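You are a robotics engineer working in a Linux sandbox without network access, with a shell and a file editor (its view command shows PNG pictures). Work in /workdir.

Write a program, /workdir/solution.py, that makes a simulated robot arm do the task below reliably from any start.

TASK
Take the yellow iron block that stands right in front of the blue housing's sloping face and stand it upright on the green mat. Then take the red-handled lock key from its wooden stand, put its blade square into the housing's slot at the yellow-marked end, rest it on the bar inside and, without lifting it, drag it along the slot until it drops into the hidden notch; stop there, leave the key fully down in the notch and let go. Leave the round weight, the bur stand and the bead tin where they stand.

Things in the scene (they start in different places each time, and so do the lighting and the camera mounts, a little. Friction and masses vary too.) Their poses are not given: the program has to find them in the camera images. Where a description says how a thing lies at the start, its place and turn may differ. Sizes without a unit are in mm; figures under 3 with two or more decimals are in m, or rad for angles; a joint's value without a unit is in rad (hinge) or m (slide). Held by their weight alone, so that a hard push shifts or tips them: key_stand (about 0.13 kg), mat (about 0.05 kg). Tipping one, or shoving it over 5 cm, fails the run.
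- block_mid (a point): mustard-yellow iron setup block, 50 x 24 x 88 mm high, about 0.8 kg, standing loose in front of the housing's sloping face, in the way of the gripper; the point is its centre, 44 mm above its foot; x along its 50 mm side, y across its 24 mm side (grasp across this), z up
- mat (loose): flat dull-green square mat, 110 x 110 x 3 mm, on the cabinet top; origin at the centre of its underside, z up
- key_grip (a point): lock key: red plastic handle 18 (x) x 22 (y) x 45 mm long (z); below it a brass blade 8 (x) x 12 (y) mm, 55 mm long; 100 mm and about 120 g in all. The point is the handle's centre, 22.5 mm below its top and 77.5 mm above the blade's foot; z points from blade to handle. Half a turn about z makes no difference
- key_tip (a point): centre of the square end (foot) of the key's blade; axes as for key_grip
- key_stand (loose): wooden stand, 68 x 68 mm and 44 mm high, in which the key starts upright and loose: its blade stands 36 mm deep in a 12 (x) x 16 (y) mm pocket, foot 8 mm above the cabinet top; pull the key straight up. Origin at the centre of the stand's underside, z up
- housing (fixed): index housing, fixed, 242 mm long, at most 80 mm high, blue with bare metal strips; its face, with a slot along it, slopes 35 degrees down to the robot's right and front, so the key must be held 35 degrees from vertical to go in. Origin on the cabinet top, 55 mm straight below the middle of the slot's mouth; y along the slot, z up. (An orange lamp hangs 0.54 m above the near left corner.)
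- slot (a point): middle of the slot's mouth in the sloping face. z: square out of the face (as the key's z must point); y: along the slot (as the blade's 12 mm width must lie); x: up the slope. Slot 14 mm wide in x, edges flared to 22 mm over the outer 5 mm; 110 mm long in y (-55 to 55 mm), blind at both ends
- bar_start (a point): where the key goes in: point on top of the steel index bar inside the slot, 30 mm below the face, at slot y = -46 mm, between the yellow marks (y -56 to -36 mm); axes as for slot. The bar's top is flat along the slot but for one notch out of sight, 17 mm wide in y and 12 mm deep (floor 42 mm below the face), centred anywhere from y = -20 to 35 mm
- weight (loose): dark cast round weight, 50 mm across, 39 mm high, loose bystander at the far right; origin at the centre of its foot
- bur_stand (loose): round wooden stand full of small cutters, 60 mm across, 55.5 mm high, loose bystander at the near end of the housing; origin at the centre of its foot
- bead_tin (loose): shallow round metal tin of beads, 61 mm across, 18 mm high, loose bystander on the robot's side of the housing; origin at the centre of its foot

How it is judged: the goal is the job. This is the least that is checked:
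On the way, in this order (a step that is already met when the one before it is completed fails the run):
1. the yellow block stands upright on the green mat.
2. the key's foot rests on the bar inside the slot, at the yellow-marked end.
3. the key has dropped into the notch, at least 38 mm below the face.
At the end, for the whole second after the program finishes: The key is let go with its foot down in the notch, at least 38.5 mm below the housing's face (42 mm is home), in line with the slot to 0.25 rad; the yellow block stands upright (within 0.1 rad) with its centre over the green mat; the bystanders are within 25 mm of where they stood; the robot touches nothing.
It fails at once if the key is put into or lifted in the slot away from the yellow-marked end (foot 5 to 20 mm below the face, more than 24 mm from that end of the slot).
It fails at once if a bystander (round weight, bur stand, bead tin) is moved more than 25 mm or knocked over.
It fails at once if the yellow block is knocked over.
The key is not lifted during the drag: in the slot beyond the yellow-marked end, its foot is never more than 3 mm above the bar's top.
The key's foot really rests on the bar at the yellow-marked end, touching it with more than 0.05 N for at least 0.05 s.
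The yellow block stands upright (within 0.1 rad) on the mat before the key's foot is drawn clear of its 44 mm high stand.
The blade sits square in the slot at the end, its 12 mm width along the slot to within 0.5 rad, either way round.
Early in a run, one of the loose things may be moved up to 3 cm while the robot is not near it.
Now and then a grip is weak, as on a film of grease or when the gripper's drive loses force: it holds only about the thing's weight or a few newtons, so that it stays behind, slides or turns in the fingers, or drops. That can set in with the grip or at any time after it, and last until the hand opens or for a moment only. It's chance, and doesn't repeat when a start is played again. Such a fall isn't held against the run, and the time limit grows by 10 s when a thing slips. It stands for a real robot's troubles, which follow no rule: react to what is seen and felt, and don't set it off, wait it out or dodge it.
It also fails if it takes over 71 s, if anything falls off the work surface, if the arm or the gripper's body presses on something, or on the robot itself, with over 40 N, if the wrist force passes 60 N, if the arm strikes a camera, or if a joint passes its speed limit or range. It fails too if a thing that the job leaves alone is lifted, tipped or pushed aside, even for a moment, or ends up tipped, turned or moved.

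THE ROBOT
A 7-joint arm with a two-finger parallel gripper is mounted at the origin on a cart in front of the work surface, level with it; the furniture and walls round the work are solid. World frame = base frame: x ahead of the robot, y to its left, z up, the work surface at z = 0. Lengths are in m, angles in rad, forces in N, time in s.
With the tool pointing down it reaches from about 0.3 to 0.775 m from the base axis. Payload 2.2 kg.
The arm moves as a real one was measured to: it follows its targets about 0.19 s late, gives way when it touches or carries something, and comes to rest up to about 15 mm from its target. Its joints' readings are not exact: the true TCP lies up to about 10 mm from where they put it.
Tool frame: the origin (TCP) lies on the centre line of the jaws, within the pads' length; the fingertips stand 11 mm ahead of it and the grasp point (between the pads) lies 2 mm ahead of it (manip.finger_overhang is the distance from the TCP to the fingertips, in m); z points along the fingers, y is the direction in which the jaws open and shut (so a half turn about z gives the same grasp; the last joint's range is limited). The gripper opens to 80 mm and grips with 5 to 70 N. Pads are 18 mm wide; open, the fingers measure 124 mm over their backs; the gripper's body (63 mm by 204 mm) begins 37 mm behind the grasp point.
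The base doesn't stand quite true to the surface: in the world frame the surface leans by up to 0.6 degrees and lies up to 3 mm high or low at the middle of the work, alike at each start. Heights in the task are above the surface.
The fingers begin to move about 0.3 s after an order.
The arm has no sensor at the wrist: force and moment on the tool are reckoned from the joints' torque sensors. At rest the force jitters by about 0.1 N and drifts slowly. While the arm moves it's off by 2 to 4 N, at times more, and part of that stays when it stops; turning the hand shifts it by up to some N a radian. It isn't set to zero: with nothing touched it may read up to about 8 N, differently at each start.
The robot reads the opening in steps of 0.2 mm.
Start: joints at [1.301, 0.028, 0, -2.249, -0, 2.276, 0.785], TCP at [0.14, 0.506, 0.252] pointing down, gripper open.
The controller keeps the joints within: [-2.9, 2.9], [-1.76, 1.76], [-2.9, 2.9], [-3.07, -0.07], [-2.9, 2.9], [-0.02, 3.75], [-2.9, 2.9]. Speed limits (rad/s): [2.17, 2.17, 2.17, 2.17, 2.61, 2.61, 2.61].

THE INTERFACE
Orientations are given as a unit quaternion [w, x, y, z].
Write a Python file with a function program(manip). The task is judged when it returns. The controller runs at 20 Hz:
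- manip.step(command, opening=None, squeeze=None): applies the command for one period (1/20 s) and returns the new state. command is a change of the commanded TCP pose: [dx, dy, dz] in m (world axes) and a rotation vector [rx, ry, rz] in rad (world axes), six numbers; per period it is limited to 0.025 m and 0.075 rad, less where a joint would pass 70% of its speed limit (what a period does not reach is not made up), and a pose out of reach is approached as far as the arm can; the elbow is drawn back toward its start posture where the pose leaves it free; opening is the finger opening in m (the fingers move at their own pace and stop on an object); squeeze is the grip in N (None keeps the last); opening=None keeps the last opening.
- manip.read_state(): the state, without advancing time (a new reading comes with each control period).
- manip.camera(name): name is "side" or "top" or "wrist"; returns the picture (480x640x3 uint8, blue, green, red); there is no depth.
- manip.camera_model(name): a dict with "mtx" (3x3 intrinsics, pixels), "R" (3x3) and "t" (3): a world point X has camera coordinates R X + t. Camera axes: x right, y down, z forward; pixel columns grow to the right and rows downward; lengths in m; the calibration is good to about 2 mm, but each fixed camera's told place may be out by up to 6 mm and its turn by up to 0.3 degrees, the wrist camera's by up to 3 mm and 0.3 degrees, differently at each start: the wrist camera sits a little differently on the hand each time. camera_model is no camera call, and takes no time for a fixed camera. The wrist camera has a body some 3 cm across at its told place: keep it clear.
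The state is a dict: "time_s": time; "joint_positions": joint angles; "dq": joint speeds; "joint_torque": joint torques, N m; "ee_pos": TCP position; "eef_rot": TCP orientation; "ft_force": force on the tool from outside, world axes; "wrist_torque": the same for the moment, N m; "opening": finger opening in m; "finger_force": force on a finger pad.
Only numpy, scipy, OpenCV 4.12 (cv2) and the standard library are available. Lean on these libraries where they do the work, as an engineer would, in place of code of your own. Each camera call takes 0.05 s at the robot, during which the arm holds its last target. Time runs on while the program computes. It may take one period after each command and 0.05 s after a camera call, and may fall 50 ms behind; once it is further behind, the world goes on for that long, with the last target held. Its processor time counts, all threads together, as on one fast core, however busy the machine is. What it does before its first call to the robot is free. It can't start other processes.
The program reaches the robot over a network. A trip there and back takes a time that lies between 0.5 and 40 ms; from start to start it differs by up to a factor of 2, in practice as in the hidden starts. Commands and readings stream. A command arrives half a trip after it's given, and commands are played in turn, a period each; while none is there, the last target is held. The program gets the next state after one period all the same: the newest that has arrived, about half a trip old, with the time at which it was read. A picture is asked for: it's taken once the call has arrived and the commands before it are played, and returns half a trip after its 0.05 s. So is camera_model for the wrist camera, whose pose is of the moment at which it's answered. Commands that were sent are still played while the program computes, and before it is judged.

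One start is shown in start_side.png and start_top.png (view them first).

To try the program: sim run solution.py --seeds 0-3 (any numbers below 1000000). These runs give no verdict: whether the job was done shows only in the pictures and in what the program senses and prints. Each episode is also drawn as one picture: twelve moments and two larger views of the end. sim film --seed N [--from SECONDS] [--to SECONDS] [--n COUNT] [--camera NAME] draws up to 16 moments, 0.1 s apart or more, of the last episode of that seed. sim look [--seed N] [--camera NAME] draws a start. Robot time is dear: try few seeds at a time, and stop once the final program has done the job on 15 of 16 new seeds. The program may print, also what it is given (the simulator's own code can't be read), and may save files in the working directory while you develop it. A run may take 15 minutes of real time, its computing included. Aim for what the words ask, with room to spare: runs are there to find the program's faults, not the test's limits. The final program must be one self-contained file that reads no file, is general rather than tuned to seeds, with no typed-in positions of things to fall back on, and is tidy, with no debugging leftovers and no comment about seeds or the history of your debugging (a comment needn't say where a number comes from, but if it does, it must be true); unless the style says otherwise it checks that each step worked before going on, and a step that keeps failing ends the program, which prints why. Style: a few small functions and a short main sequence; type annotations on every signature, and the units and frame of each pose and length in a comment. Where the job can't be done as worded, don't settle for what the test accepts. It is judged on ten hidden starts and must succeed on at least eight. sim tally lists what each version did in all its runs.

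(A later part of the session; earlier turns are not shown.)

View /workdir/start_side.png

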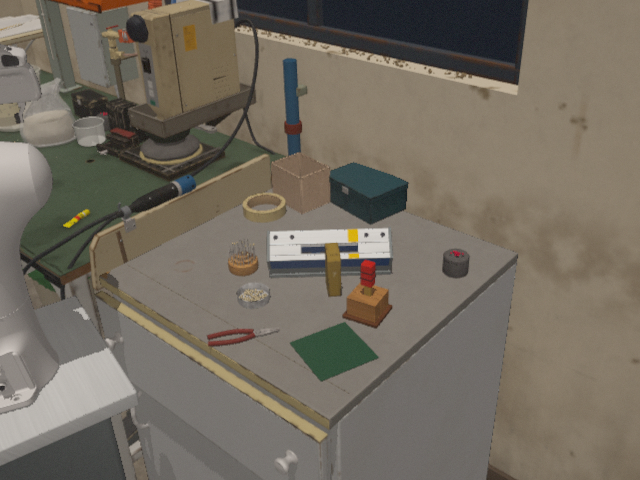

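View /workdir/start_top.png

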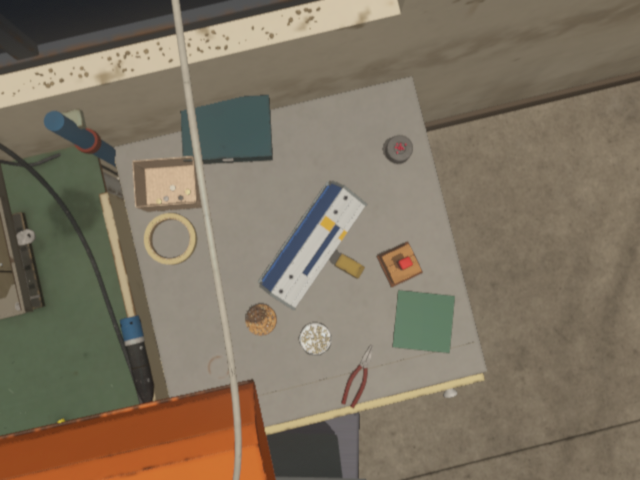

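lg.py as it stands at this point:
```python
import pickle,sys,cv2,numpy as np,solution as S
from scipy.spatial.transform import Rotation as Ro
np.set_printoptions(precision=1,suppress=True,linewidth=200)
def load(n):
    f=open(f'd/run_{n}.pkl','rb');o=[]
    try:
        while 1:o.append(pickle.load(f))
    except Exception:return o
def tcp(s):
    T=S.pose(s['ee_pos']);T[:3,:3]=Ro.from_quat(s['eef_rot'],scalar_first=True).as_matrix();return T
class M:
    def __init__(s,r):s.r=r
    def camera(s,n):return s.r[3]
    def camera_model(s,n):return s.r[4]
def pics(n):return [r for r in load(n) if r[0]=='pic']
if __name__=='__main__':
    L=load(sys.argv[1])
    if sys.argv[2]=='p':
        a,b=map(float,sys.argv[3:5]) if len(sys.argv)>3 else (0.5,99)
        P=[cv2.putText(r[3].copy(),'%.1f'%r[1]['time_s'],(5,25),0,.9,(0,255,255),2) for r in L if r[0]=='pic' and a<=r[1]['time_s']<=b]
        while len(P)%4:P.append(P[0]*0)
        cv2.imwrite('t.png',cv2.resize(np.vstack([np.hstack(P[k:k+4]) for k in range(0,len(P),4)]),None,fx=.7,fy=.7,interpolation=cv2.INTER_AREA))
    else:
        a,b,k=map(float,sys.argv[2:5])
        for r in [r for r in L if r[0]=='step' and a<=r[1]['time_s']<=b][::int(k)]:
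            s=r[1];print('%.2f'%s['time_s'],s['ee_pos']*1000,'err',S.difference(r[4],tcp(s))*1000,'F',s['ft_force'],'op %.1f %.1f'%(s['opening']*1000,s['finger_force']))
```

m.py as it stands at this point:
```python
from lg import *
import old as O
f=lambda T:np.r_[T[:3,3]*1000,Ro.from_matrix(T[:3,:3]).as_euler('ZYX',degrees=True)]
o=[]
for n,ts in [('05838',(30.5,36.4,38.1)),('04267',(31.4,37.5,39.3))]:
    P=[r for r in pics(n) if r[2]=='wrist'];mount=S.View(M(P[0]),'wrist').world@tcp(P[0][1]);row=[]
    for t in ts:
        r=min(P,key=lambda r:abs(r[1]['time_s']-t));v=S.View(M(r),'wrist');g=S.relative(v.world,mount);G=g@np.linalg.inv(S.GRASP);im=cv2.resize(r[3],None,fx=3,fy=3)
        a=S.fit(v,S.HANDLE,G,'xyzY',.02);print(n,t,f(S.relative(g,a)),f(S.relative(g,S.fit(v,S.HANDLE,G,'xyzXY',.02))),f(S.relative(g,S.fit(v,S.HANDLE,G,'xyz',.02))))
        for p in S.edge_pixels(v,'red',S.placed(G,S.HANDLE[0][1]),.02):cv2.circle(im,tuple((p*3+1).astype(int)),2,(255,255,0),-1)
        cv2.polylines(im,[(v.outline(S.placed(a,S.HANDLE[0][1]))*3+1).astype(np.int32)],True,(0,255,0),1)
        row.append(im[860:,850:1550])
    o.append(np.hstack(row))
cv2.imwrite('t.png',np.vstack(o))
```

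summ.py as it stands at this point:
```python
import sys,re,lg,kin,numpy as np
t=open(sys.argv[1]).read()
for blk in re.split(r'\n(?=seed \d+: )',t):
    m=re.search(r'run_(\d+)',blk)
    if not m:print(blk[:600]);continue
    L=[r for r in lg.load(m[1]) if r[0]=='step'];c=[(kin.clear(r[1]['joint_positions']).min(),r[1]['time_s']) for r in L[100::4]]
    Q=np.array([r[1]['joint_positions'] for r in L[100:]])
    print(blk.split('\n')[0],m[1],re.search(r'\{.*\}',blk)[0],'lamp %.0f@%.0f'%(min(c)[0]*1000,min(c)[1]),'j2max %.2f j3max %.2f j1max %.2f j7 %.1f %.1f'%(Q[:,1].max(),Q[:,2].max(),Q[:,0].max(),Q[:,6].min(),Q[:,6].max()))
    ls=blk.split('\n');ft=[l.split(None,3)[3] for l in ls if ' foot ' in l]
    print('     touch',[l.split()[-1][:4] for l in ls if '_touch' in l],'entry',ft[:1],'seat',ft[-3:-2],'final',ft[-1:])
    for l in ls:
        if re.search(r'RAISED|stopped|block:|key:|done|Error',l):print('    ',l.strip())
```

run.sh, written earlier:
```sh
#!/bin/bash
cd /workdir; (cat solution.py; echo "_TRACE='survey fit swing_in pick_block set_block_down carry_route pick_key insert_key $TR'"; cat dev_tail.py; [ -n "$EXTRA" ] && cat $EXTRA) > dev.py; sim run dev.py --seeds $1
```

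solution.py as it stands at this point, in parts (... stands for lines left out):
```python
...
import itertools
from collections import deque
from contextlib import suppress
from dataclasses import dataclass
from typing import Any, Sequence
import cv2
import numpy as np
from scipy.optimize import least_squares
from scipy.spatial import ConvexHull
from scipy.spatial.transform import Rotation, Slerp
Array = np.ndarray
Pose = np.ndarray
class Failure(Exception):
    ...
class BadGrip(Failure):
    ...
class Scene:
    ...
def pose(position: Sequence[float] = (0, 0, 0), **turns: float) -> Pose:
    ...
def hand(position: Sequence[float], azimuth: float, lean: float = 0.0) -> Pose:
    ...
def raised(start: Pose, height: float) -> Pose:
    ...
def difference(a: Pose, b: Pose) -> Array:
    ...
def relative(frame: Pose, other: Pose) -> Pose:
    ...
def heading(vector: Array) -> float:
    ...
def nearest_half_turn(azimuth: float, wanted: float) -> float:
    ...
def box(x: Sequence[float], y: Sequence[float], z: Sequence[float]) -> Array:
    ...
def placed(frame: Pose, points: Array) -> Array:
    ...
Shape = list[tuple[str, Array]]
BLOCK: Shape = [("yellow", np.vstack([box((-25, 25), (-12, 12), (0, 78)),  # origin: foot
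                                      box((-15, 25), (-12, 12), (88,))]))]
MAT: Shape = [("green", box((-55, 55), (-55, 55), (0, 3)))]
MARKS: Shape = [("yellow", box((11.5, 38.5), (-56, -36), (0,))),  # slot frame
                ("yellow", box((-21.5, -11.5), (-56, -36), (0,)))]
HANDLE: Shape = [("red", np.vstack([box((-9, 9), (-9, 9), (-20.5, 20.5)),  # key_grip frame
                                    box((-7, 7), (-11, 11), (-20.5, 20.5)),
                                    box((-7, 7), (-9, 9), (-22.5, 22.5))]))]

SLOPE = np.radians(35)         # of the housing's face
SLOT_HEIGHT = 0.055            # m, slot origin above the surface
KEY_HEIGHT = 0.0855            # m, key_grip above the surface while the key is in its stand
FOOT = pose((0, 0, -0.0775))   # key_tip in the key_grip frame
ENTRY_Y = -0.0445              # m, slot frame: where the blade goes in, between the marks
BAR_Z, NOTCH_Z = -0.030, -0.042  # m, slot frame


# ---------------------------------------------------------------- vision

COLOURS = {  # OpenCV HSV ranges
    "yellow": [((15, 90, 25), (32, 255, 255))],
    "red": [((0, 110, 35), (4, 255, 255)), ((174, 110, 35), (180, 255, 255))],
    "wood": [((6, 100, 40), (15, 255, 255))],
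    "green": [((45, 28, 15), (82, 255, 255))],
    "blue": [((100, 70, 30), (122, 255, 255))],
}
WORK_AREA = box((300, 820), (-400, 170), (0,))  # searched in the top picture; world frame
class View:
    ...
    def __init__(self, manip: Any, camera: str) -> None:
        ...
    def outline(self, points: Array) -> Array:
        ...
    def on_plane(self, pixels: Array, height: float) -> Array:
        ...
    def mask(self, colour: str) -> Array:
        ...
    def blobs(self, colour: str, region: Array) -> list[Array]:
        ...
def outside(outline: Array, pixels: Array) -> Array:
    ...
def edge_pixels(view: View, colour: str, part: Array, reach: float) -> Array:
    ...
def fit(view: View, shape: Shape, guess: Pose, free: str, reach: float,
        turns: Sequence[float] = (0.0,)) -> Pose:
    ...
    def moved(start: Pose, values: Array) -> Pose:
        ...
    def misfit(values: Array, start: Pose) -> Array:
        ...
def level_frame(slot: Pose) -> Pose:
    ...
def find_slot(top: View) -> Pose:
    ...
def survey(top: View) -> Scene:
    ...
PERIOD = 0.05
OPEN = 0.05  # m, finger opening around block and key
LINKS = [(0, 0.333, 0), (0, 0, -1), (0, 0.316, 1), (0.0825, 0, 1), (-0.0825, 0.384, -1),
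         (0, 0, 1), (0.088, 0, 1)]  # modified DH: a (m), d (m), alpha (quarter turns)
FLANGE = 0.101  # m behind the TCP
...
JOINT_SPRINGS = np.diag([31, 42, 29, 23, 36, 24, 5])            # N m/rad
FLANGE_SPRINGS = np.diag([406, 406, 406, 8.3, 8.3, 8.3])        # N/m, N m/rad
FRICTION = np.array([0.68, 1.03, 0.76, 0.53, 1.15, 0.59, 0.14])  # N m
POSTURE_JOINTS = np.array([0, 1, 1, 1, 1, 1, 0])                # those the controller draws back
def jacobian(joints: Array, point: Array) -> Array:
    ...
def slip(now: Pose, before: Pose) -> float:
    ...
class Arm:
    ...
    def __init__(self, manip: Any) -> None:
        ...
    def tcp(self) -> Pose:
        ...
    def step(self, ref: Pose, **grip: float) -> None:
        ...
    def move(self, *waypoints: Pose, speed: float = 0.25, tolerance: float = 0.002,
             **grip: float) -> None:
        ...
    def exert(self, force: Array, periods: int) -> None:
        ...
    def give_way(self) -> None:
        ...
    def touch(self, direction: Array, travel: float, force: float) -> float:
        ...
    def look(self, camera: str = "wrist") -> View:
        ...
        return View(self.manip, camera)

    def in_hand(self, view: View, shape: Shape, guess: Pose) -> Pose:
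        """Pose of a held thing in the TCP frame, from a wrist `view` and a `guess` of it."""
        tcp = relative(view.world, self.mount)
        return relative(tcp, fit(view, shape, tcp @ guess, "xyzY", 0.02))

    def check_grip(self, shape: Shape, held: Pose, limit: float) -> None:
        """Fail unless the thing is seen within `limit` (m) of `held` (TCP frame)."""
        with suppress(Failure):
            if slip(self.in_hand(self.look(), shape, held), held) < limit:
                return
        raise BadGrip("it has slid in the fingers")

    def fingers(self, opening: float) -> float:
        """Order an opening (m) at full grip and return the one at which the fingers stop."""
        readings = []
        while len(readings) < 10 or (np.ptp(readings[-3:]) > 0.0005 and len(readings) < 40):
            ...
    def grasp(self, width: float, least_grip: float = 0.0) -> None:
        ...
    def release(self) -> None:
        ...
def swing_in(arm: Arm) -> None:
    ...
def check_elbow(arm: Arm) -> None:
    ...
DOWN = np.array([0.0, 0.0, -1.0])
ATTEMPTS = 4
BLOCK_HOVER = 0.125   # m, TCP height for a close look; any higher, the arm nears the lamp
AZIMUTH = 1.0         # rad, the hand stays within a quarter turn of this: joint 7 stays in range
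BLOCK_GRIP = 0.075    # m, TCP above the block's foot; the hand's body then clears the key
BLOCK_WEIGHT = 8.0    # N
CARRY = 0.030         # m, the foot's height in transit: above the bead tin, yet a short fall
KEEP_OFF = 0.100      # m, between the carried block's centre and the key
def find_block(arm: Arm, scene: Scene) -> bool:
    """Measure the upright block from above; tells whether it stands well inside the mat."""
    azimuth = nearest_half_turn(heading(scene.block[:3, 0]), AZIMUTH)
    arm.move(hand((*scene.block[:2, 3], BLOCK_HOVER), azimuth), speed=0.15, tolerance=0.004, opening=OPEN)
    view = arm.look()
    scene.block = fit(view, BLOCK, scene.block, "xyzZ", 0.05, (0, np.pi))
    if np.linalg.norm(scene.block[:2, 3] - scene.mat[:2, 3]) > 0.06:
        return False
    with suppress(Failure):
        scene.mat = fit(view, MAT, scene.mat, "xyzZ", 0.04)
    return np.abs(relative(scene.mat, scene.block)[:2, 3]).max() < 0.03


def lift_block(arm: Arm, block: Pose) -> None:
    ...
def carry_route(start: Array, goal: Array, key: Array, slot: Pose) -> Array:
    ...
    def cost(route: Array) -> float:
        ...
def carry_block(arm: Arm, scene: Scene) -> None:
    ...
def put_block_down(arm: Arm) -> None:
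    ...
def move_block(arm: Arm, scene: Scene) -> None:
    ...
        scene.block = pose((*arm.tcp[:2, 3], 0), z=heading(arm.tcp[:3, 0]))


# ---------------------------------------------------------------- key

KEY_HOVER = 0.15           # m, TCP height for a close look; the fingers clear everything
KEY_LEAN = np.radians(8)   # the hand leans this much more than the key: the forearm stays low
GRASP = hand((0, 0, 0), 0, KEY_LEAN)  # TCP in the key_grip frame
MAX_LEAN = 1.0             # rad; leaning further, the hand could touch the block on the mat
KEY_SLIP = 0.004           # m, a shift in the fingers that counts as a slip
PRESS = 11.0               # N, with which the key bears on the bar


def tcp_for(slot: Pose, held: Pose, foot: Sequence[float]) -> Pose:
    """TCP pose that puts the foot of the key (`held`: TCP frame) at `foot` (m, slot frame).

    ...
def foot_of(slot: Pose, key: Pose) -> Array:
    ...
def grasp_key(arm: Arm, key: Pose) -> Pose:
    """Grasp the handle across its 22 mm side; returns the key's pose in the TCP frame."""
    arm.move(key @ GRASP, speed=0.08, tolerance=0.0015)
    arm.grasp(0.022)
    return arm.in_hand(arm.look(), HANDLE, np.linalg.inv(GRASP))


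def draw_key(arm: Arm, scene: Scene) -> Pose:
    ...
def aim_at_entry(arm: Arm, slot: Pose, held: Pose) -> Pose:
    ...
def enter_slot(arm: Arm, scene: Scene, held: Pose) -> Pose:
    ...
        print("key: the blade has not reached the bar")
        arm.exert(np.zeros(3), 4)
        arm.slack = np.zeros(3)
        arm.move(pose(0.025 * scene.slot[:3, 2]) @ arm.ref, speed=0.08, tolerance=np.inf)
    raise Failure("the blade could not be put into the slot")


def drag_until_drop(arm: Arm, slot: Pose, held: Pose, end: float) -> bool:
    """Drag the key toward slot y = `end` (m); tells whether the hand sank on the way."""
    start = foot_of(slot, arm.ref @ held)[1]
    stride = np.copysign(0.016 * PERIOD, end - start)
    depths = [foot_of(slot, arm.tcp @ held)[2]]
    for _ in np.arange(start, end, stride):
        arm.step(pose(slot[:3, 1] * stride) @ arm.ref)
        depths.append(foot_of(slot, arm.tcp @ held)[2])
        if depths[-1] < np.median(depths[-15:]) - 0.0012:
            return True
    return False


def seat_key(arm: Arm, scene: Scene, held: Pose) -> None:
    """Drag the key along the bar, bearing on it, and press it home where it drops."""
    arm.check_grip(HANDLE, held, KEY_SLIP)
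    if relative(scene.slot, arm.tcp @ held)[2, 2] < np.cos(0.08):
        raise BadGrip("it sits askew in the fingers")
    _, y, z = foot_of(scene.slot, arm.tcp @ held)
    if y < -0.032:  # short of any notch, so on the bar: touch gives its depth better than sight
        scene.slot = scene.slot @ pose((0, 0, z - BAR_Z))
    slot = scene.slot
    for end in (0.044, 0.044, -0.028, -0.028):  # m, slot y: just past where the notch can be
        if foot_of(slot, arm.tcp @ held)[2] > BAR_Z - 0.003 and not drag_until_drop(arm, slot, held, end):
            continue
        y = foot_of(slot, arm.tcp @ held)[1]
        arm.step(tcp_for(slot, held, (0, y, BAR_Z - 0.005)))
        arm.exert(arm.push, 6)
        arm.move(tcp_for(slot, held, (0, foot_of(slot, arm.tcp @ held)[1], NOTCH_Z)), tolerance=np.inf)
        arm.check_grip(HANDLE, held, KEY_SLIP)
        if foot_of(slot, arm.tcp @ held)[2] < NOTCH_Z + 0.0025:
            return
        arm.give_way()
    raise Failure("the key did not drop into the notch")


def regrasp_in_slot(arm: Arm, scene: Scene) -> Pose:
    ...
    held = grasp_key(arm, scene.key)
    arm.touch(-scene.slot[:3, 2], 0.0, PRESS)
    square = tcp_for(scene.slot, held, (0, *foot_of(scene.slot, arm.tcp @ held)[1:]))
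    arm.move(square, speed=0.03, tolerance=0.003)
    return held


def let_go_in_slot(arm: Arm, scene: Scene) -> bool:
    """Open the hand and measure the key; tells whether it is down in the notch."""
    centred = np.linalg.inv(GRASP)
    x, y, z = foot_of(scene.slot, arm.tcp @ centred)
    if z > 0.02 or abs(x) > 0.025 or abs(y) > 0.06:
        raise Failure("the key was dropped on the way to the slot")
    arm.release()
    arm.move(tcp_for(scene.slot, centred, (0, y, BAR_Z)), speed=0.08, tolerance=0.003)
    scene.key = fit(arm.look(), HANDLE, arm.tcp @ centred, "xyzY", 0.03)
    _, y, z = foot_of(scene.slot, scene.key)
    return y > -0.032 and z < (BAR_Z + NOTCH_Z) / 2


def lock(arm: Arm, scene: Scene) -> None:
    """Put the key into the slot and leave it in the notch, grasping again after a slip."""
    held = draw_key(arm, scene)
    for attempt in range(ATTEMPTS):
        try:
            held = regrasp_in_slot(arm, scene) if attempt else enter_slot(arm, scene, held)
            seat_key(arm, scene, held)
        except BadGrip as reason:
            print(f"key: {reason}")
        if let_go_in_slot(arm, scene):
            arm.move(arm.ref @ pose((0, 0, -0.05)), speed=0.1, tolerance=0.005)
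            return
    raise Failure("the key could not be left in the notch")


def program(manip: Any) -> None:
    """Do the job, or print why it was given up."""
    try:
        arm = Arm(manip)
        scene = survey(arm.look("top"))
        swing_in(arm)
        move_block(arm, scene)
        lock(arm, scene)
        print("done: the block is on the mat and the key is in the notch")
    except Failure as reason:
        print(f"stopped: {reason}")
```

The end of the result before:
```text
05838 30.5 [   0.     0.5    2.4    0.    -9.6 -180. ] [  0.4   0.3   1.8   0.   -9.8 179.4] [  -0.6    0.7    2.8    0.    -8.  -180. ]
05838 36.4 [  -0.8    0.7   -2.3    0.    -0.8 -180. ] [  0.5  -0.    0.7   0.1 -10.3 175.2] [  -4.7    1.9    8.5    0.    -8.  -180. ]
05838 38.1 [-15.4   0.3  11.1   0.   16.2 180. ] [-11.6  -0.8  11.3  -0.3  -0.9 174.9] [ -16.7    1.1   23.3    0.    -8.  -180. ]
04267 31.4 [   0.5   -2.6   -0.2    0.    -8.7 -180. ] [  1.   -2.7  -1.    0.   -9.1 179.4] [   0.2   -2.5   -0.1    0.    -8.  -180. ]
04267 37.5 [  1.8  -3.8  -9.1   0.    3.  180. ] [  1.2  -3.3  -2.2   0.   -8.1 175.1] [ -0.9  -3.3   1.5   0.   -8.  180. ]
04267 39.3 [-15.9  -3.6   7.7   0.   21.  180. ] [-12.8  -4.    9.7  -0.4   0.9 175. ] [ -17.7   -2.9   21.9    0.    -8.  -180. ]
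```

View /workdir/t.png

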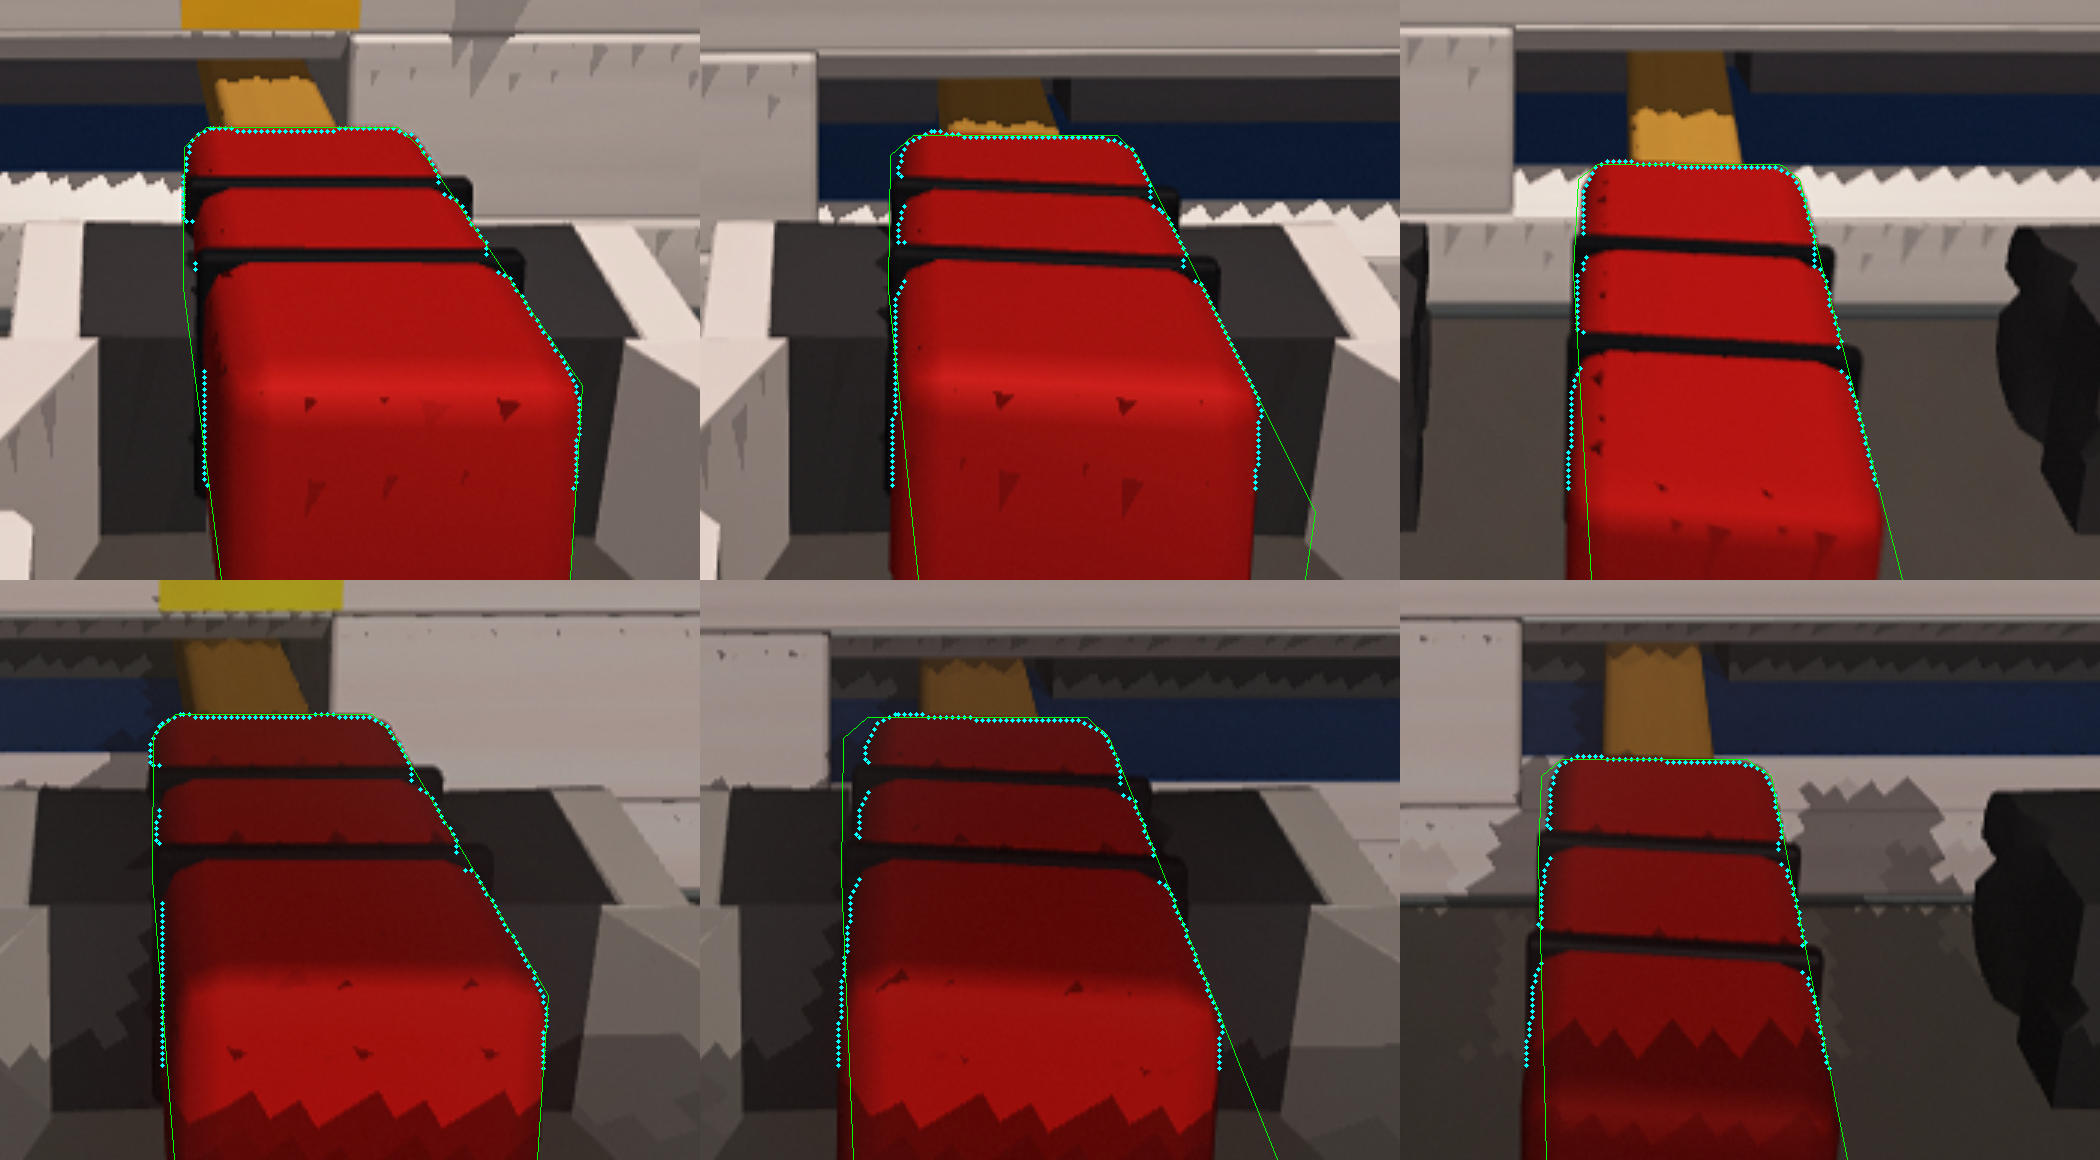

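```bash
cd /workdir && python3 - <<'E'
s=open('solution.py').read()
def rep(a,b):
    global s
    assert s.count(a)==1,a
    s=s.replace(a,b)
rep('''tcp @ guess, "xyzY", 0.02))''','''tcp @ guess, "xyzXY", 0.02))''')
rep('''    return arm.in_hand(arm.look(), HANDLE, np.linalg.inv(GRASP))
''','''    return arm.check_grip(HANDLE, np.linalg.inv(GRASP), 0.008)
''')
rep('''    def check_grip(self, shape: Shape, held: Pose, limit: float) -> None:
        """Fail unless the thing is seen within `limit` (m) of `held` (TCP frame)."""
        with suppress(Failure):
            if slip(self.in_hand(self.look(), shape, held), held) < limit:
                return
''','''    def check_grip(self, shape: Shape, held: Pose, limit: float) -> Pose:
        """Pose of a held thing in the TCP frame; fails unless within `limit` (m) of `held`."""
        with suppress(Failure):
            seen = self.in_hand(self.look(), shape, held)
            if slip(seen, held) < limit:
                return seen
''')
a=s.index("def let_go_in_slot");b=s.index("def program")
s=s[:a]+'''def let_go_in_slot(arm: Arm, scene: Scene) -> bool:
    """Open the hand, back off and measure the key; tells whether it is down in the notch."""
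    x, y, z = relative(scene.slot, arm.tcp)[:3, 3]
    if z > 0.095 or abs(x) > 0.04 or abs(y) > 0.06:
        raise Failure("the key did not get to the slot")
    arm.release()
    arm.move(tcp_for(scene.slot, np.linalg.inv(GRASP), (-0.008, y, -0.003)), speed=0.08, tolerance=0.003)
    leaning = scene.slot @ pose((0.003, y, MIDWAY_Z), y=-0.2) @ np.linalg.inv(FOOT)
    scene.key = fit(arm.look(), HANDLE, leaning, "xyzXY", 0.03)
    x, y, z = foot_of(scene.slot, scene.key)
    if abs(x) > 0.013 or z > BAR_Z + 0.015:
        raise Failure("the key is not seen standing in the slot")
    return y > -0.032 and z < MIDWAY_Z


def lock(arm: Arm, scene: Scene) -> None:
    """Put the key into the slot and leave it in the notch, grasping again after a slip."""
    held = draw_key(arm, scene)
    for attempt in range(ATTEMPTS):
        try:
            held = regrasp_in_slot(arm, scene) if attempt else enter_slot(arm, scene, held)
            seat_key(arm, scene, held)
        except Failure as reason:
            print(f"key: {reason}")
        if let_go_in_slot(arm, scene):
            arm.move(arm.ref @ pose((0, 0, -0.03)), speed=0.1, tolerance=0.005)
            return
    raise Failure("the key could not be left in the notch")


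'''+s[b:]
rep("BAR_Z, NOTCH_Z = -0.030, -0.042  # m, slot frame","BAR_Z, MIDWAY_Z, NOTCH_Z = -0.030, -0.036, -0.042  # m, slot frame")
open('solution.py','w').write(s)
E
cat > m.py <<'E'
from lg import *
import re
f=lambda T:np.r_[T[:3,3]*1000,Ro.from_matrix(T[:3,:3]@np.diag([1,-1,-1])).as_euler('ZYX',degrees=True)[1:]]
ids=re.findall(r'run_(\d+)',open('r1.txt').read()+open('r2.txt').read())
for n in dict.fromkeys(ids):
    P=[r for r in pics(n) if r[2]=='wrist'];mount=S.View(M(P[0]),'wrist').world@tcp(P[0][1]);o=[];b=[]
    for r in P:
        v=S.View(M(r),'wrist');op=r[1]['opening'];g=S.relative(v.world,mount)
        try:
            if .021<op<.0235:h=S.relative(g,S.fit(v,S.HANDLE,g@np.linalg.inv(S.GRASP),'xyzXY',.02));o.append(f(h))
            if .0235<op<.025 and r[1]['time_s']<19:b.append(min((f(S.relative(g,S.fit(v,S.BLOCK,g@S.pose((0,0,.075),x=np.pi,z=z),'xyzXY',.02)))[:3] for z in(0,np.pi)),key=lambda x:abs(x[2]-75)))
        except S.Failure as e:print('  fail',r[1]['time_s'])
    if o:print(n,'median',np.median(o,0),'range',np.ptp(o,axis=0),'block',*b)
E
python3 m.py
```

```text
04737 median [  0.6   0.1  -0.  -12.8   0.4] range [0.2 0.1 0.2 0.2 0.1] block [ 0.1 -0.3 75.6]
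04357 median [-0.4  0.  -0.2 -8.3 -0.3] range [0.4 0.2 0.6 0.3 0.2] block [ 1.6 -0.6 75.2] [ 2.  -0.7 74.1]
04543 median [-0.5  0.8 -0.3 -7.9  0.3] range [0.3 0.1 0.3 0.2 0.2] block [ 0.7 -0.2 75.5] [ 0.9 -0.1 75.3]
07839 median [ -0.4   0.9   0.2 -12.4   0.5] range [ 6.7  0.5 21.2  1.9  0.8] block [ 0.7 -0.2 74.4]
07007 median [  1.5  -1.1  -1.7 -12.7  -1.3] range [0.6 0.3 0.8 0.3 0.4] block [-2.4 -2.  86.9] [ 1.3 -1.4 75.7]
04828 median [  1.5  -1.4  -1.  -12.8  -1.3] range [0.1 0.  0.1 0.1 0.2] block [ 0.4 -0.8 76.2]
04365 median [-0.3  1.2 -0.5 -7.9  0.8] range [0.2 0.1 0.5 0.5 0.3] block [-0.  -0.2 74.2] [-0.2 -0.1 74.9]
05801 median [  0.8  -2.3  -1.4 -13.1  -2.1] range [0.1 0.  0.2 0.2 0.2] block [ 0.1 -1.2 77.5]
05838 median [ 0.4  0.3  1.7 -9.9 -0.6] range [ 2.5  0.4  2.2 14.8  4.7] block [ 0.7  0.1 74.9] [ 0.1  0.3 75.6]
07445 median [-0.5 -0.1  0.  -8.  -0. ] range [0.2 0.1 0.2 0.4 0.4] block [ 0.5 -0.4 74.1]
03462 median [-1.1  1.4  0.4 -7.8  0.5] range [0.2 0.1 0.2 0.3 0.3] block [ 0.4 -0.2 74.2] [ 0.3 -0.1 74.8]
03565 median [ 0.1  0.7 -0.4 -8.2  0.5] range [0.7 0.3 0.9 0.7 0.4] block [ 1.2 -0.2 74.3] [ 0.8 -0.1 75.8]
04267 median [ 1.4 -3.  -0.9 -9.1 -1.8] range [13.9  0.7 20.2 74.4 17.6] block [ 0.6 -1.7 74.7] [ 0.7 -1.7 74.6]
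```

```bash
cd /workdir && sed -i 's/tcp @ guess, "xyzXY", 0.02/tcp @ guess, "xyzY", 0.02/' solution.py && cat >> inj.py <<'E'
def _bad(name,log,delay):
    f=globals()[name]
    def g(arm,*a,**k):
        if log in arm.manip.f.name and name+'b' not in _done:
            _done.add(name+'b');st=arm.step;n=[0]
            def step(c,**kk):
                n[0]+=1;st(c,**kk)
                if n[0]==delay:raise BadGrip('INJECT')
            arm.step=step
        return f(arm,*a,**k)
    globals()[name]=g
_bad('drag_until_drop','04267',25)
E
sed -i "/_weak('aim_at/d;/_weak('carry/d" inj.py; TR="fit regrasp_in_slot let_go_in_slot" EXTRA=inj.py ./run.sh 11,15 > r4.txt; python3 summ.py r4.txt; awk '/enter_slot/{p=1} /^seed/{p=0} p' r4.txt
```

```text
seed 11: ran (41.03 s, 0.05 s of it while the program computed) 05838 {'wrist_N': 8.97, 'joint_speed': 0.61} lamp 46@6 j2max -0.61 j3max -1.82 j1max 2.08 j7 -0.8 1.3
     touch ['10.4', '8.73'] entry ['[  0.2 -45.2 -37.4]'] seat ['[ -0.3  35.4 -32.1]'] final ['[  3.3  32.4 -39.1]']
     key: INJECT drag_until_drop 31.3583
     36.5 seat_key RAISED it has slid in the fingers
     key: it has slid in the fingers
     done: the block is on the mat and the key is in the notch
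seed 15: ran (54.08 s) 04267 {'wrist_N': 18.47, 'joint_speed': 0.61} lamp 39@6 j2max -0.40 j3max -1.68 j1max 2.10 j7 -1.2 0.9
     touch ['9.58', '10.2', '1.14', '12.4'] entry ['[ -0.3 -46.4 -38.8]'] seat ['[  1.6  38.9 -36.7]'] final ['[  3.8  35.8 -38.1]']
     32.8 drag_until_drop RAISED INJECT
     32.8 seat_key RAISED INJECT
     key: INJECT
     39.4 seat_key RAISED it has slid in the fingers
     key: it has slid in the fingers
     done: the block is on the mat and the key is in the notch
     30.5 foot enter_slot [  0.2 -45.2 -37.4]
     30.5 enter_slot [0.5 0.5 0. ] [ -0.   -8.3 180. ]
     30.5 fit [ 646.6 -109.2   89.7] [ 54.5 -35.2   0.2]
     30.5 _in_hand [ 0.5  0.5 -0.1] [ -0.   -8.1 180. ]
     30.5 foot seat_key [ -0.  -45.2 -37.5]
     30.5 foot seat_key [ -0.  -45.2 -30. ]
    key: INJECT drag_until_drop 31.3583
     35.7 drag_until_drop True
     35.7 foot seat_key [ -0.3  35.4 -32.1]
     36.1 foot seat_key [ -0.8  40.1 -41.3]
     36.5 fit [579.7 -58.4  82.8] [ 54.5 -43.6   0.4]
     36.5 _in_hand [-0.4  0.3 -4.6] [   0.     0.3 -180. ]
     36.5 seat_key RAISED it has slid in the fingers
    key: it has slid in the fingers
     38.9 fit [577.1 -62.3  75.6] [ 54.4 -44.8  -4.3]
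     38.9 foot let_go_in_slot [  3.3  32.4 -39.1]
     38.9 let_go_in_slot True
    done: the block is on the mat and the key is in the notch
     31.4 foot enter_slot [ -0.3 -46.4 -38.8]
     31.4 enter_slot [-0.5 -2.5  1.3] [   0.    -7.8 -180. ]
     31.4 fit [598.6 -42.7  93.2] [ 55.4 -35.1   0.1]
     31.4 _in_hand [-0.5 -2.5  1.2] [ -0.   -7.8 180. ]
     31.4 foot seat_key [  0.  -46.4 -38.8]
     31.4 foot seat_key [  0.  -46.4 -30. ]
     32.8 drag_until_drop RAISED INJECT
     32.8 seat_key RAISED INJECT
    key: INJECT
     34.6 fit [573.6 -43.2  84. ] [ 55.4 -49.5   1.4]
     34.6 foot let_go_in_slot [  1.8 -24.3 -26.6]
     34.6 let_go_in_slot False
     37.0 fit [572.  -40.6  82.3] [ 55.3 -49.9   1.4]
     37.0 _in_hand [-1.2 -2.7  2.2] [   0.    -7.6 -180. ]
     37.8 _touch 1.1484940886954027
     37.8 foot regrasp_in_slot [  0.7 -16.2 -41.8]
     39.4 regrasp_in_slot [-1.2 -2.7  2.2] [   0.    -7.6 -180. ]
     39.4 fit [575.7 -24.9  98.8] [ 55.7 -31.6  -0.3]
     39.4 _in_hand [  5.2  -2.8 -14.1] [  0. -11. 180.]
     39.4 seat_key RAISED it has slid in the fingers
    key: it has slid in the fingers
     41.5 fit [567.5 -38.9  84. ] [ 55.4 -50.1   1.5]
     41.5 foot let_go_in_slot [  2.7 -16.7 -26.6]
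     41.5 let_go_in_slot False
     43.8 fit [566.  -36.5  82.4] [ 55.3 -50.2   1.4]
     43.8 _in_hand [-1.4 -2.7  1.7] [   0.    -7.9 -180. ]
     44.6 _touch 12.495707919070384
     44.6 foot regrasp_in_slot [  2.4 -14.1 -29. ]
     45.7 regrasp_in_slot [-1.4 -2.7  1.7] [   0.    -7.9 -180. ]
     45.7 fit [573.2 -23.   95.3] [ 56.3 -34.4  -0.3]
     45.7 _in_hand [-1.3 -2.7  1.7] [ -0.   -8.4 180. ]
     45.7 foot seat_key [  2.1 -14.1 -29.3]
     45.7 foot seat_key [  2.1 -14.1 -29.3]
     49.0 drag_until_drop True
     49.0 foot seat_key [ -0.4  39.1 -31.7]
     49.4 foot seat_key [  1.6  38.9 -36.7]
     49.8 fit [532.9  10.5  84.1] [ 55.3 -34.6   0.3]
     49.8 _in_hand [-1.4 -2.6  1.7] [   0.    -8.2 -180. ]
     49.8 foot seat_key [ -0.3  38.1 -41.3]
     49.8 seat_key None
     51.9 fit [527.8   2.7  80. ] [ 55.4 -45.4  -1.3]
     51.9 foot let_go_in_slot [  3.8  35.8 -38.1]
     51.9 let_go_in_slot True
    done: the block is on the mat and the key is in the notch
```

```bash
cd /workdir && python3 - <<'E'
s=open('solution.py').read()
def rep(a,b):
    global s
    assert s.count(a)==1,a
    s=s.replace(a,b)
rep("BAR_Z, MIDWAY_Z, NOTCH_Z = -0.030, -0.036, -0.042  # m, slot frame","BAR_Z = -0.030                 # m, slot frame: the bar's top\nNOTCH_Z = -0.042               # m, slot frame: the notch's floor\nDROPPED_Z = -0.035             # m, slot frame: a foot seen below this is in the notch\nNOTCH_FROM = -0.032            # m, slot frame: a foot at a lower y can only be on the bar")
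s=s.replace("MIDWAY_Z","DROPPED_Z")
rep("    if y < -0.032:  # short of any notch, so on the bar: touch gives its depth better than sight","    if y < NOTCH_FROM:  # touch gives the bar's depth better than sight")
rep("y > -0.032 and","y > NOTCH_FROM and")
rep("""    arm.move(hand((*scene.block[:2, 3], BLOCK_HOVER), azimuth), speed=0.15, tolerance=0.004, opening=OPEN)""","""    arm.move(hand((*scene.block[:2, 3], BLOCK_HOVER), azimuth),
             speed=0.15, tolerance=0.004, opening=OPEN)""")
rep("""    arm.move(tcp_for(scene.slot, np.linalg.inv(GRASP), (-0.008, y, -0.003)), speed=0.08, tolerance=0.003)
    leaning = scene.slot @ pose((0.003, y, DROPPED_Z), y=-0.2) @ np.linalg.inv(FOOT)
""","""    arm.move(tcp_for(scene.slot, CENTRED, (-0.008, y, -0.003)), speed=0.08, tolerance=0.003)
    # Once let go, the key leans on the slot's lower edge.
    leaning = scene.slot @ pose((0.003, y, DROPPED_Z), y=-0.2) @ np.linalg.inv(FOOT)
""")
rep("HANDLE, np.linalg.inv(GRASP), 0.008","HANDLE, CENTRED, 0.008")
rep("GRASP = hand((0, 0, 0), 0, KEY_LEAN)  # TCP in the key_grip frame\n","GRASP = hand((0, 0, 0), 0, KEY_LEAN)  # TCP in the key_grip frame\nCENTRED = np.linalg.inv(GRASP)        # key_grip in the TCP frame\n")
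rep("""        y = foot_of(slot, arm.tcp @ held)[1]
        arm.step(tcp_for(slot, held, (0, y, BAR_Z - 0.005)))
        arm.exert(arm.push, 6)
        arm.move(tcp_for(slot, held, (0, foot_of(slot, arm.tcp @ held)[1], NOTCH_Z)), tolerance=np.inf)
        arm.check_grip(HANDLE, held, KEY_SLIP)
        if foot_of(slot, arm.tcp @ held)[2] < NOTCH_Z + 0.0025:
            return
        arm.give_way()
""","""        if press_home(arm, slot, held):
            return
        arm.give_way()
""")
rep("""        if foot_of(slot, arm.tcp @ held)[2] > BAR_Z - 0.003 and not drag_until_drop(arm, slot, held, end):
            continue
""","""        on_bar = foot_of(slot, arm.tcp @ held)[2] > BAR_Z - 0.003
        if on_bar and not drag_until_drop(arm, slot, held, end):
            continue
""")
rep('''def seat_key(''','''def press_home(arm: Arm, slot: Pose, held: Pose) -> bool:
    """Stop the drag and let the key sink; tells whether its foot reaches the notch's floor."""
    y = foot_of(slot, arm.tcp @ held)[1]
    arm.step(tcp_for(slot, held, (0, y, DROPPED_Z)))
    arm.exert(arm.push, 6)
    y = foot_of(slot, arm.tcp @ held)[1]
    arm.move(tcp_for(slot, held, (0, y, NOTCH_Z)), tolerance=np.inf)
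    arm.check_grip(HANDLE, held, KEY_SLIP)
    return foot_of(slot, arm.tcp @ held)[2] < NOTCH_Z + 0.0025


def seat_key(''')
rep("""        print("done: the block is on the mat and the key is in the notch")""","""        _, y, z = 1000 * foot_of(scene.slot, scene.key)
        print(f"done: the block is on the mat; the key is seen {-z:.0f} mm deep at y = {y:.0f} mm")""")
open('solution.py','w').write(s)
E
awk 'length>104{print FILENAME": "FNR": "length}' solution.py; python3 -m pyflakes solution.py 2>&1|head -3; python3 -c "import solution"; sim run solution.py --seeds 100-103 | tee f1.txt
```

```text
seed 100: ran (49.97 s)
  peaks (forces smoothed over 0.04 s; joint_speed as a share of its limit): {'wrist_N': 10.46, 'joint_speed': 0.61}
  printed:
    key: it has slid in the fingers
    done: the block is on the mat; the key is seen 40 mm deep at y = 15 mm
seed 101: ran (42.03 s)
  peaks (forces smoothed over 0.04 s; joint_speed as a share of its limit): {'wrist_N': 9.56, 'joint_speed': 0.61}
  printed:
    done: the block is on the mat; the key is seen 41 mm deep at y = 33 mm
seed 102: ran (39.33 s)
  peaks (forces smoothed over 0.04 s; joint_speed as a share of its limit): {'wrist_N': 10.18, 'joint_speed': 0.61}
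  printed:
    done: the block is on the mat; the key is seen 39 mm deep at y = 8 mm
seed 103: ran (38.07 s)
  peaks (forces smoothed over 0.04 s; joint_speed as a share of its limit): {'wrist_N': 9.76, 'joint_speed': 0.61}
  printed:
    done: the block is on the mat; the key is seen 42 mm deep at y = -13 mm
seed 100 drawn, picture: /workdir/pics/film_49_100.png
seed 101 drawn, picture: /workdir/pics/film_49_101.png
seed 102 drawn, picture: /workdir/pics/film_49_102.png
seed 103 drawn, picture: /workdir/pics/film_49_103.png
4 run
```

View /workdir/pics/film_49_100.png

```bash
cd /workdir && sim run solution.py --seeds 104-107 | tee f2.txt
```

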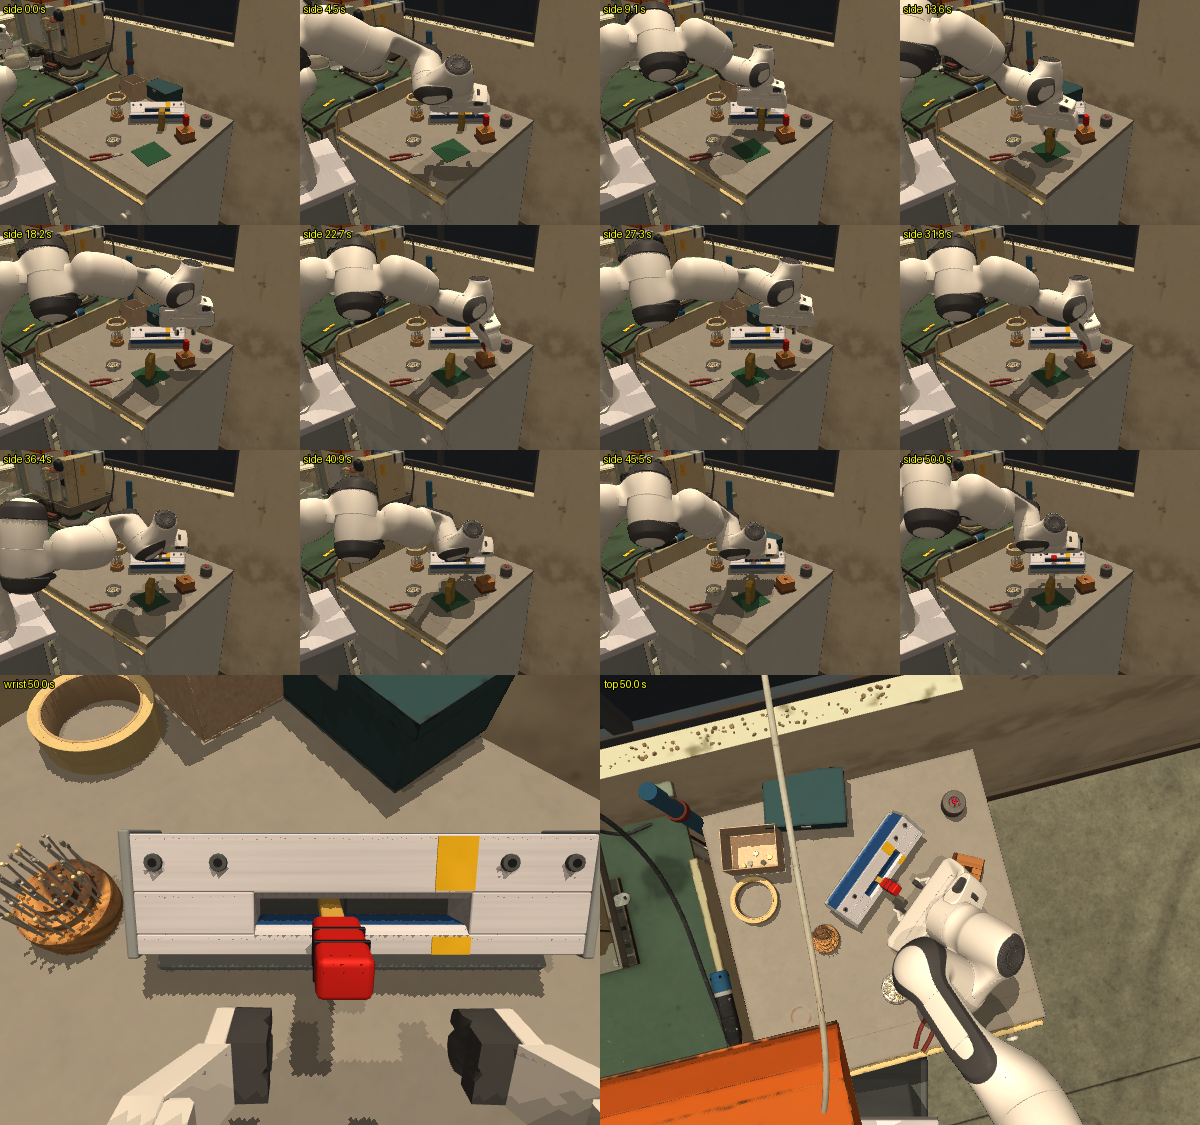

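```text
seed 104: ran (40.83 s)
  peaks (forces smoothed over 0.04 s; joint_speed as a share of its limit): {'wrist_N': 11.81, 'joint_speed': 0.61}
  printed:
    done: the block is on the mat; the key is seen 39 mm deep at y = 23 mm
seed 105: ran (37.02 s)
  peaks (forces smoothed over 0.04 s; joint_speed as a share of its limit): {'wrist_N': 10.0, 'joint_speed': 0.61}
  printed:
    done: the block is on the mat; the key is seen 42 mm deep at y = -7 mm
seed 106: ran (38.52 s)
  peaks (forces smoothed over 0.04 s; joint_speed as a share of its limit): {'wrist_N': 9.17, 'joint_speed': 0.61}
  printed:
    done: the block is on the mat; the key is seen 41 mm deep at y = -10 mm
seed 107: ran (38.25 s)
  peaks (forces smoothed over 0.04 s; joint_speed as a share of its limit): {'wrist_N': 10.85, 'joint_speed': 0.61}
  printed:
    done: the block is on the mat; the key is seen 41 mm deep at y = -14 mm
seed 104 drawn, picture: /workdir/pics/film_53_104.png
seed 105 drawn, picture: /workdir/pics/film_53_105.png
seed 106 drawn, picture: /workdir/pics/film_53_106.png
seed 107 drawn, picture: /workdir/pics/film_53_107.png
4 run
```

```bash
cd /workdir && sim run solution.py --seeds 108-111 | tee f3.txt
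```

```text
seed 108: ran (38.98 s)
  peaks (forces smoothed over 0.04 s; joint_speed as a share of its limit): {'wrist_N': 10.96, 'joint_speed': 0.61}
  printed:
    done: the block is on the mat; the key is seen 40 mm deep at y = -13 mm
seed 109: ran (39.4 s)
  peaks (forces smoothed over 0.04 s; joint_speed as a share of its limit): {'wrist_N': 10.24, 'joint_speed': 0.61}
  printed:
    done: the block is on the mat; the key is seen 42 mm deep at y = -8 mm
seed 110: ran (18.68 s)
  peaks (forces smoothed over 0.04 s; joint_speed as a share of its limit): {'wrist_N': 9.28, 'joint_speed': 0.61}
  printed:
    stopped: the yellow thing does not have the expected outline
seed 111: ran (38.52 s)
  peaks (forces smoothed over 0.04 s; joint_speed as a share of its limit): {'wrist_N': 11.25, 'joint_speed': 0.61}
  printed:
    done: the block is on the mat; the key is seen 41 mm deep at y = -12 mm
seed 108 drawn, picture: /workdir/pics/film_57_108.png
seed 109 drawn, picture: /workdir/pics/film_57_109.png
seed 110 drawn, picture: /workdir/pics/film_57_110.png
seed 111 drawn, picture: /workdir/pics/film_57_111.png
4 run
```

View /workdir/pics/film_57_110.png

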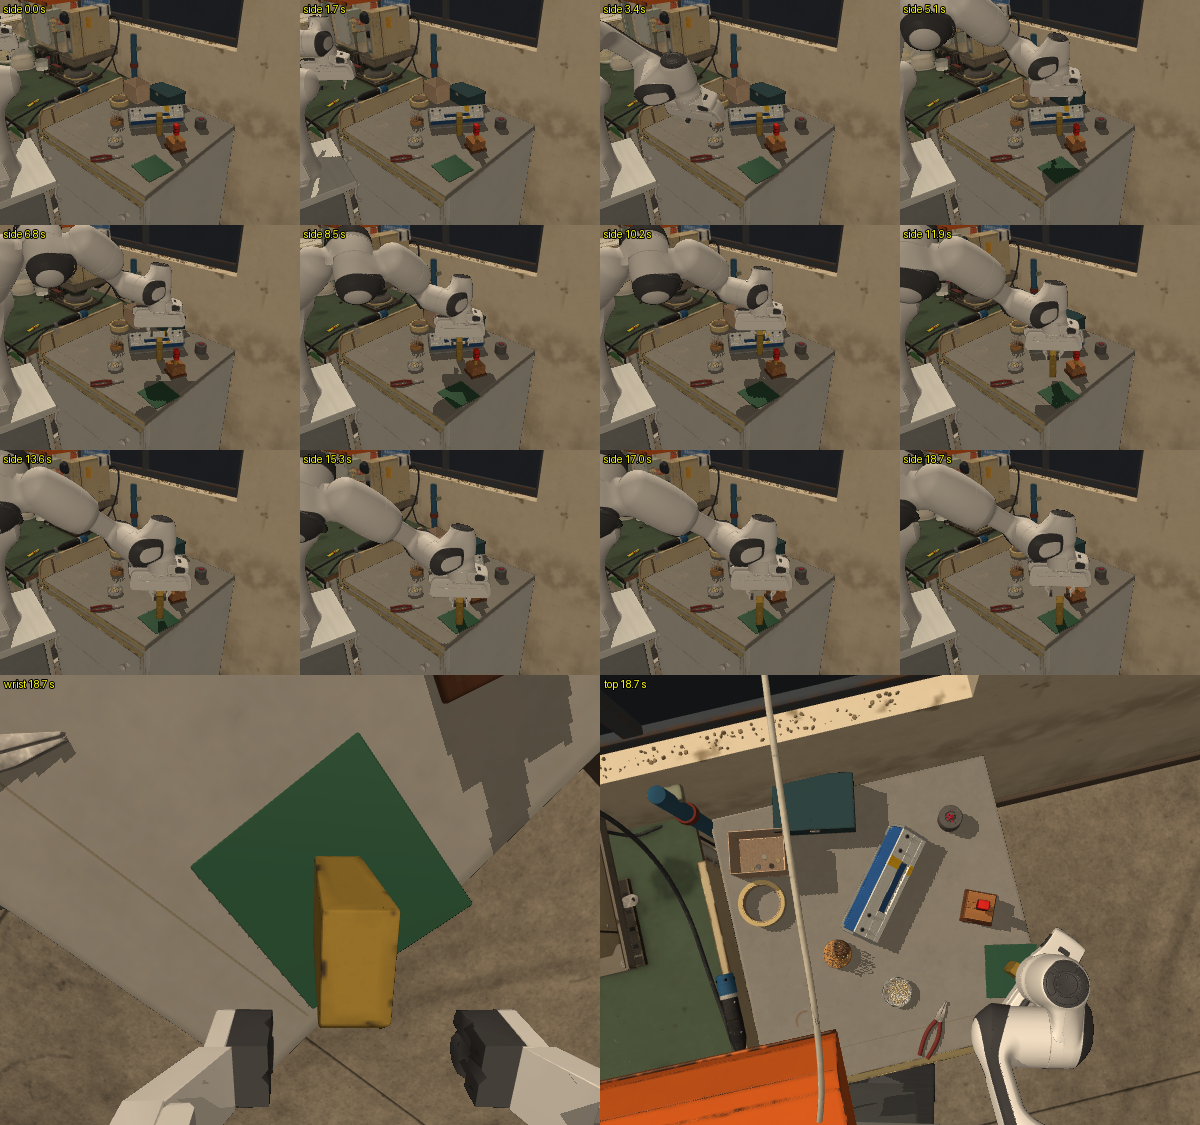

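```bash
cd /workdir && cat > m.py <<'E'
from lg import *
import glob
im=cv2.imread('pics/film_57_110.png');h=cv2.cvtColor(im,cv2.COLOR_BGR2HSV)
pc=lambda a:np.percentile(a.reshape(-1,3),[1,50,99],axis=0).T.astype(int).tolist()
print('floor',pc(h[960:1000,405:590]),pc(h[1040:1100,330:440]),'block',pc(h[920:1020,330:385]),pc(h[862:900,325:360]),'table',pc(h[700:800,100:300]))
for p in sorted(glob.glob('d/run_*.pkl')):
    n=p[6:11];P=pics(n);o=[]
    top=[r for r in P if r[2]=='top'][0];sel=[top]+[r for r in P if r[2]=='wrist'][1:2]+[r for r in P if r[2]=='wrist' and tcp(r[1])[2,2]>-.9][:1]
    for r in sel:
        v=S.View(M(r),r[2]);m=cv2.erode(v.mask('yellow'),np.ones((3,3),np.uint8))
        if r[2]=='top':
            sc=S.survey(v);m=np.zeros_like(m);cv2.fillPoly(m,[v.outline(S.placed(sc.block,S.BLOCK[0][1])).round().astype(np.int32)],255);cv2.fillPoly(m,[v.outline(S.placed(sc.slot,S.MARKS[0][1])).round().astype(np.int32)],255);m=cv2.erode(m,np.ones((3,3),np.uint8))
        elif tcp(r[1])[2,2]<-.9:m[:,:280]=0;m[:,460:]=0;m[:150]=0
        else:m[:100]=0;m[:,:400]=0
        o.append(np.percentile(v.hsv[m>0][:,1],[1,5,25,50]).astype(int).tolist() if m.any() else None)
    print(n,*o)
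E
python3 m.py
```

```text
floor [[16, 17, 18], [87, 90, 93], [93, 113, 133]] [[16, 17, 18], [86, 89, 92], [70, 114, 126]] block [[19, 19, 20], [185, 187, 189], [138, 150, 151]] [[19, 20, 20], [185, 187, 189], [117, 127, 135]] table [[17, 18, 63], [61, 62, 99], [75, 131, 134]]
03462 [112, 124, 136, 139] [138, 161, 168, 173] [209, 211, 212, 213]
03565 [141, 152, 158, 159] [131, 149, 160, 166] [206, 208, 209, 210]
03618 [140, 150, 156, 157] [104, 185, 192, 193] [91, 227, 228, 229]
04267 [126, 131, 137, 139] [137, 154, 170, 178] [197, 208, 210, 211]
04316 [131, 145, 154, 155] [94, 97, 182, 186] [217, 225, 227, 227]
04357 [123, 142, 156, 157] [132, 148, 169, 183] [90, 212, 214, 214]
04365 [121, 138, 157, 158] [119, 137, 164, 182] [85, 88, 93, 207]
04543 [138, 150, 160, 162] [170, 180, 188, 191] [105, 223, 224, 226]
04737 [129, 145, 153, 154] [159, 175, 179, 181] [211, 225, 227, 227]
04827 [119, 142, 162, 164] [160, 169, 178, 186] [91, 93, 97, 100]
04828 [134, 153, 163, 164] [178, 189, 195, 197] [211, 222, 224, 225]
05801 [123, 132, 141, 143] [173, 186, 190, 193] [100, 102, 107, 229]
05838 [135, 147, 155, 156] [174, 183, 190, 191] [210, 225, 226, 227]
07007 [141, 153, 161, 162] [172, 181, 186, 189] [86, 90, 229, 230]
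07445 [132, 146, 155, 156] [94, 177, 185, 187] [225, 226, 227, 227]
07839 [90, 104, 131, 138] [173, 187, 192, 194] [94, 227, 230, 230]
```

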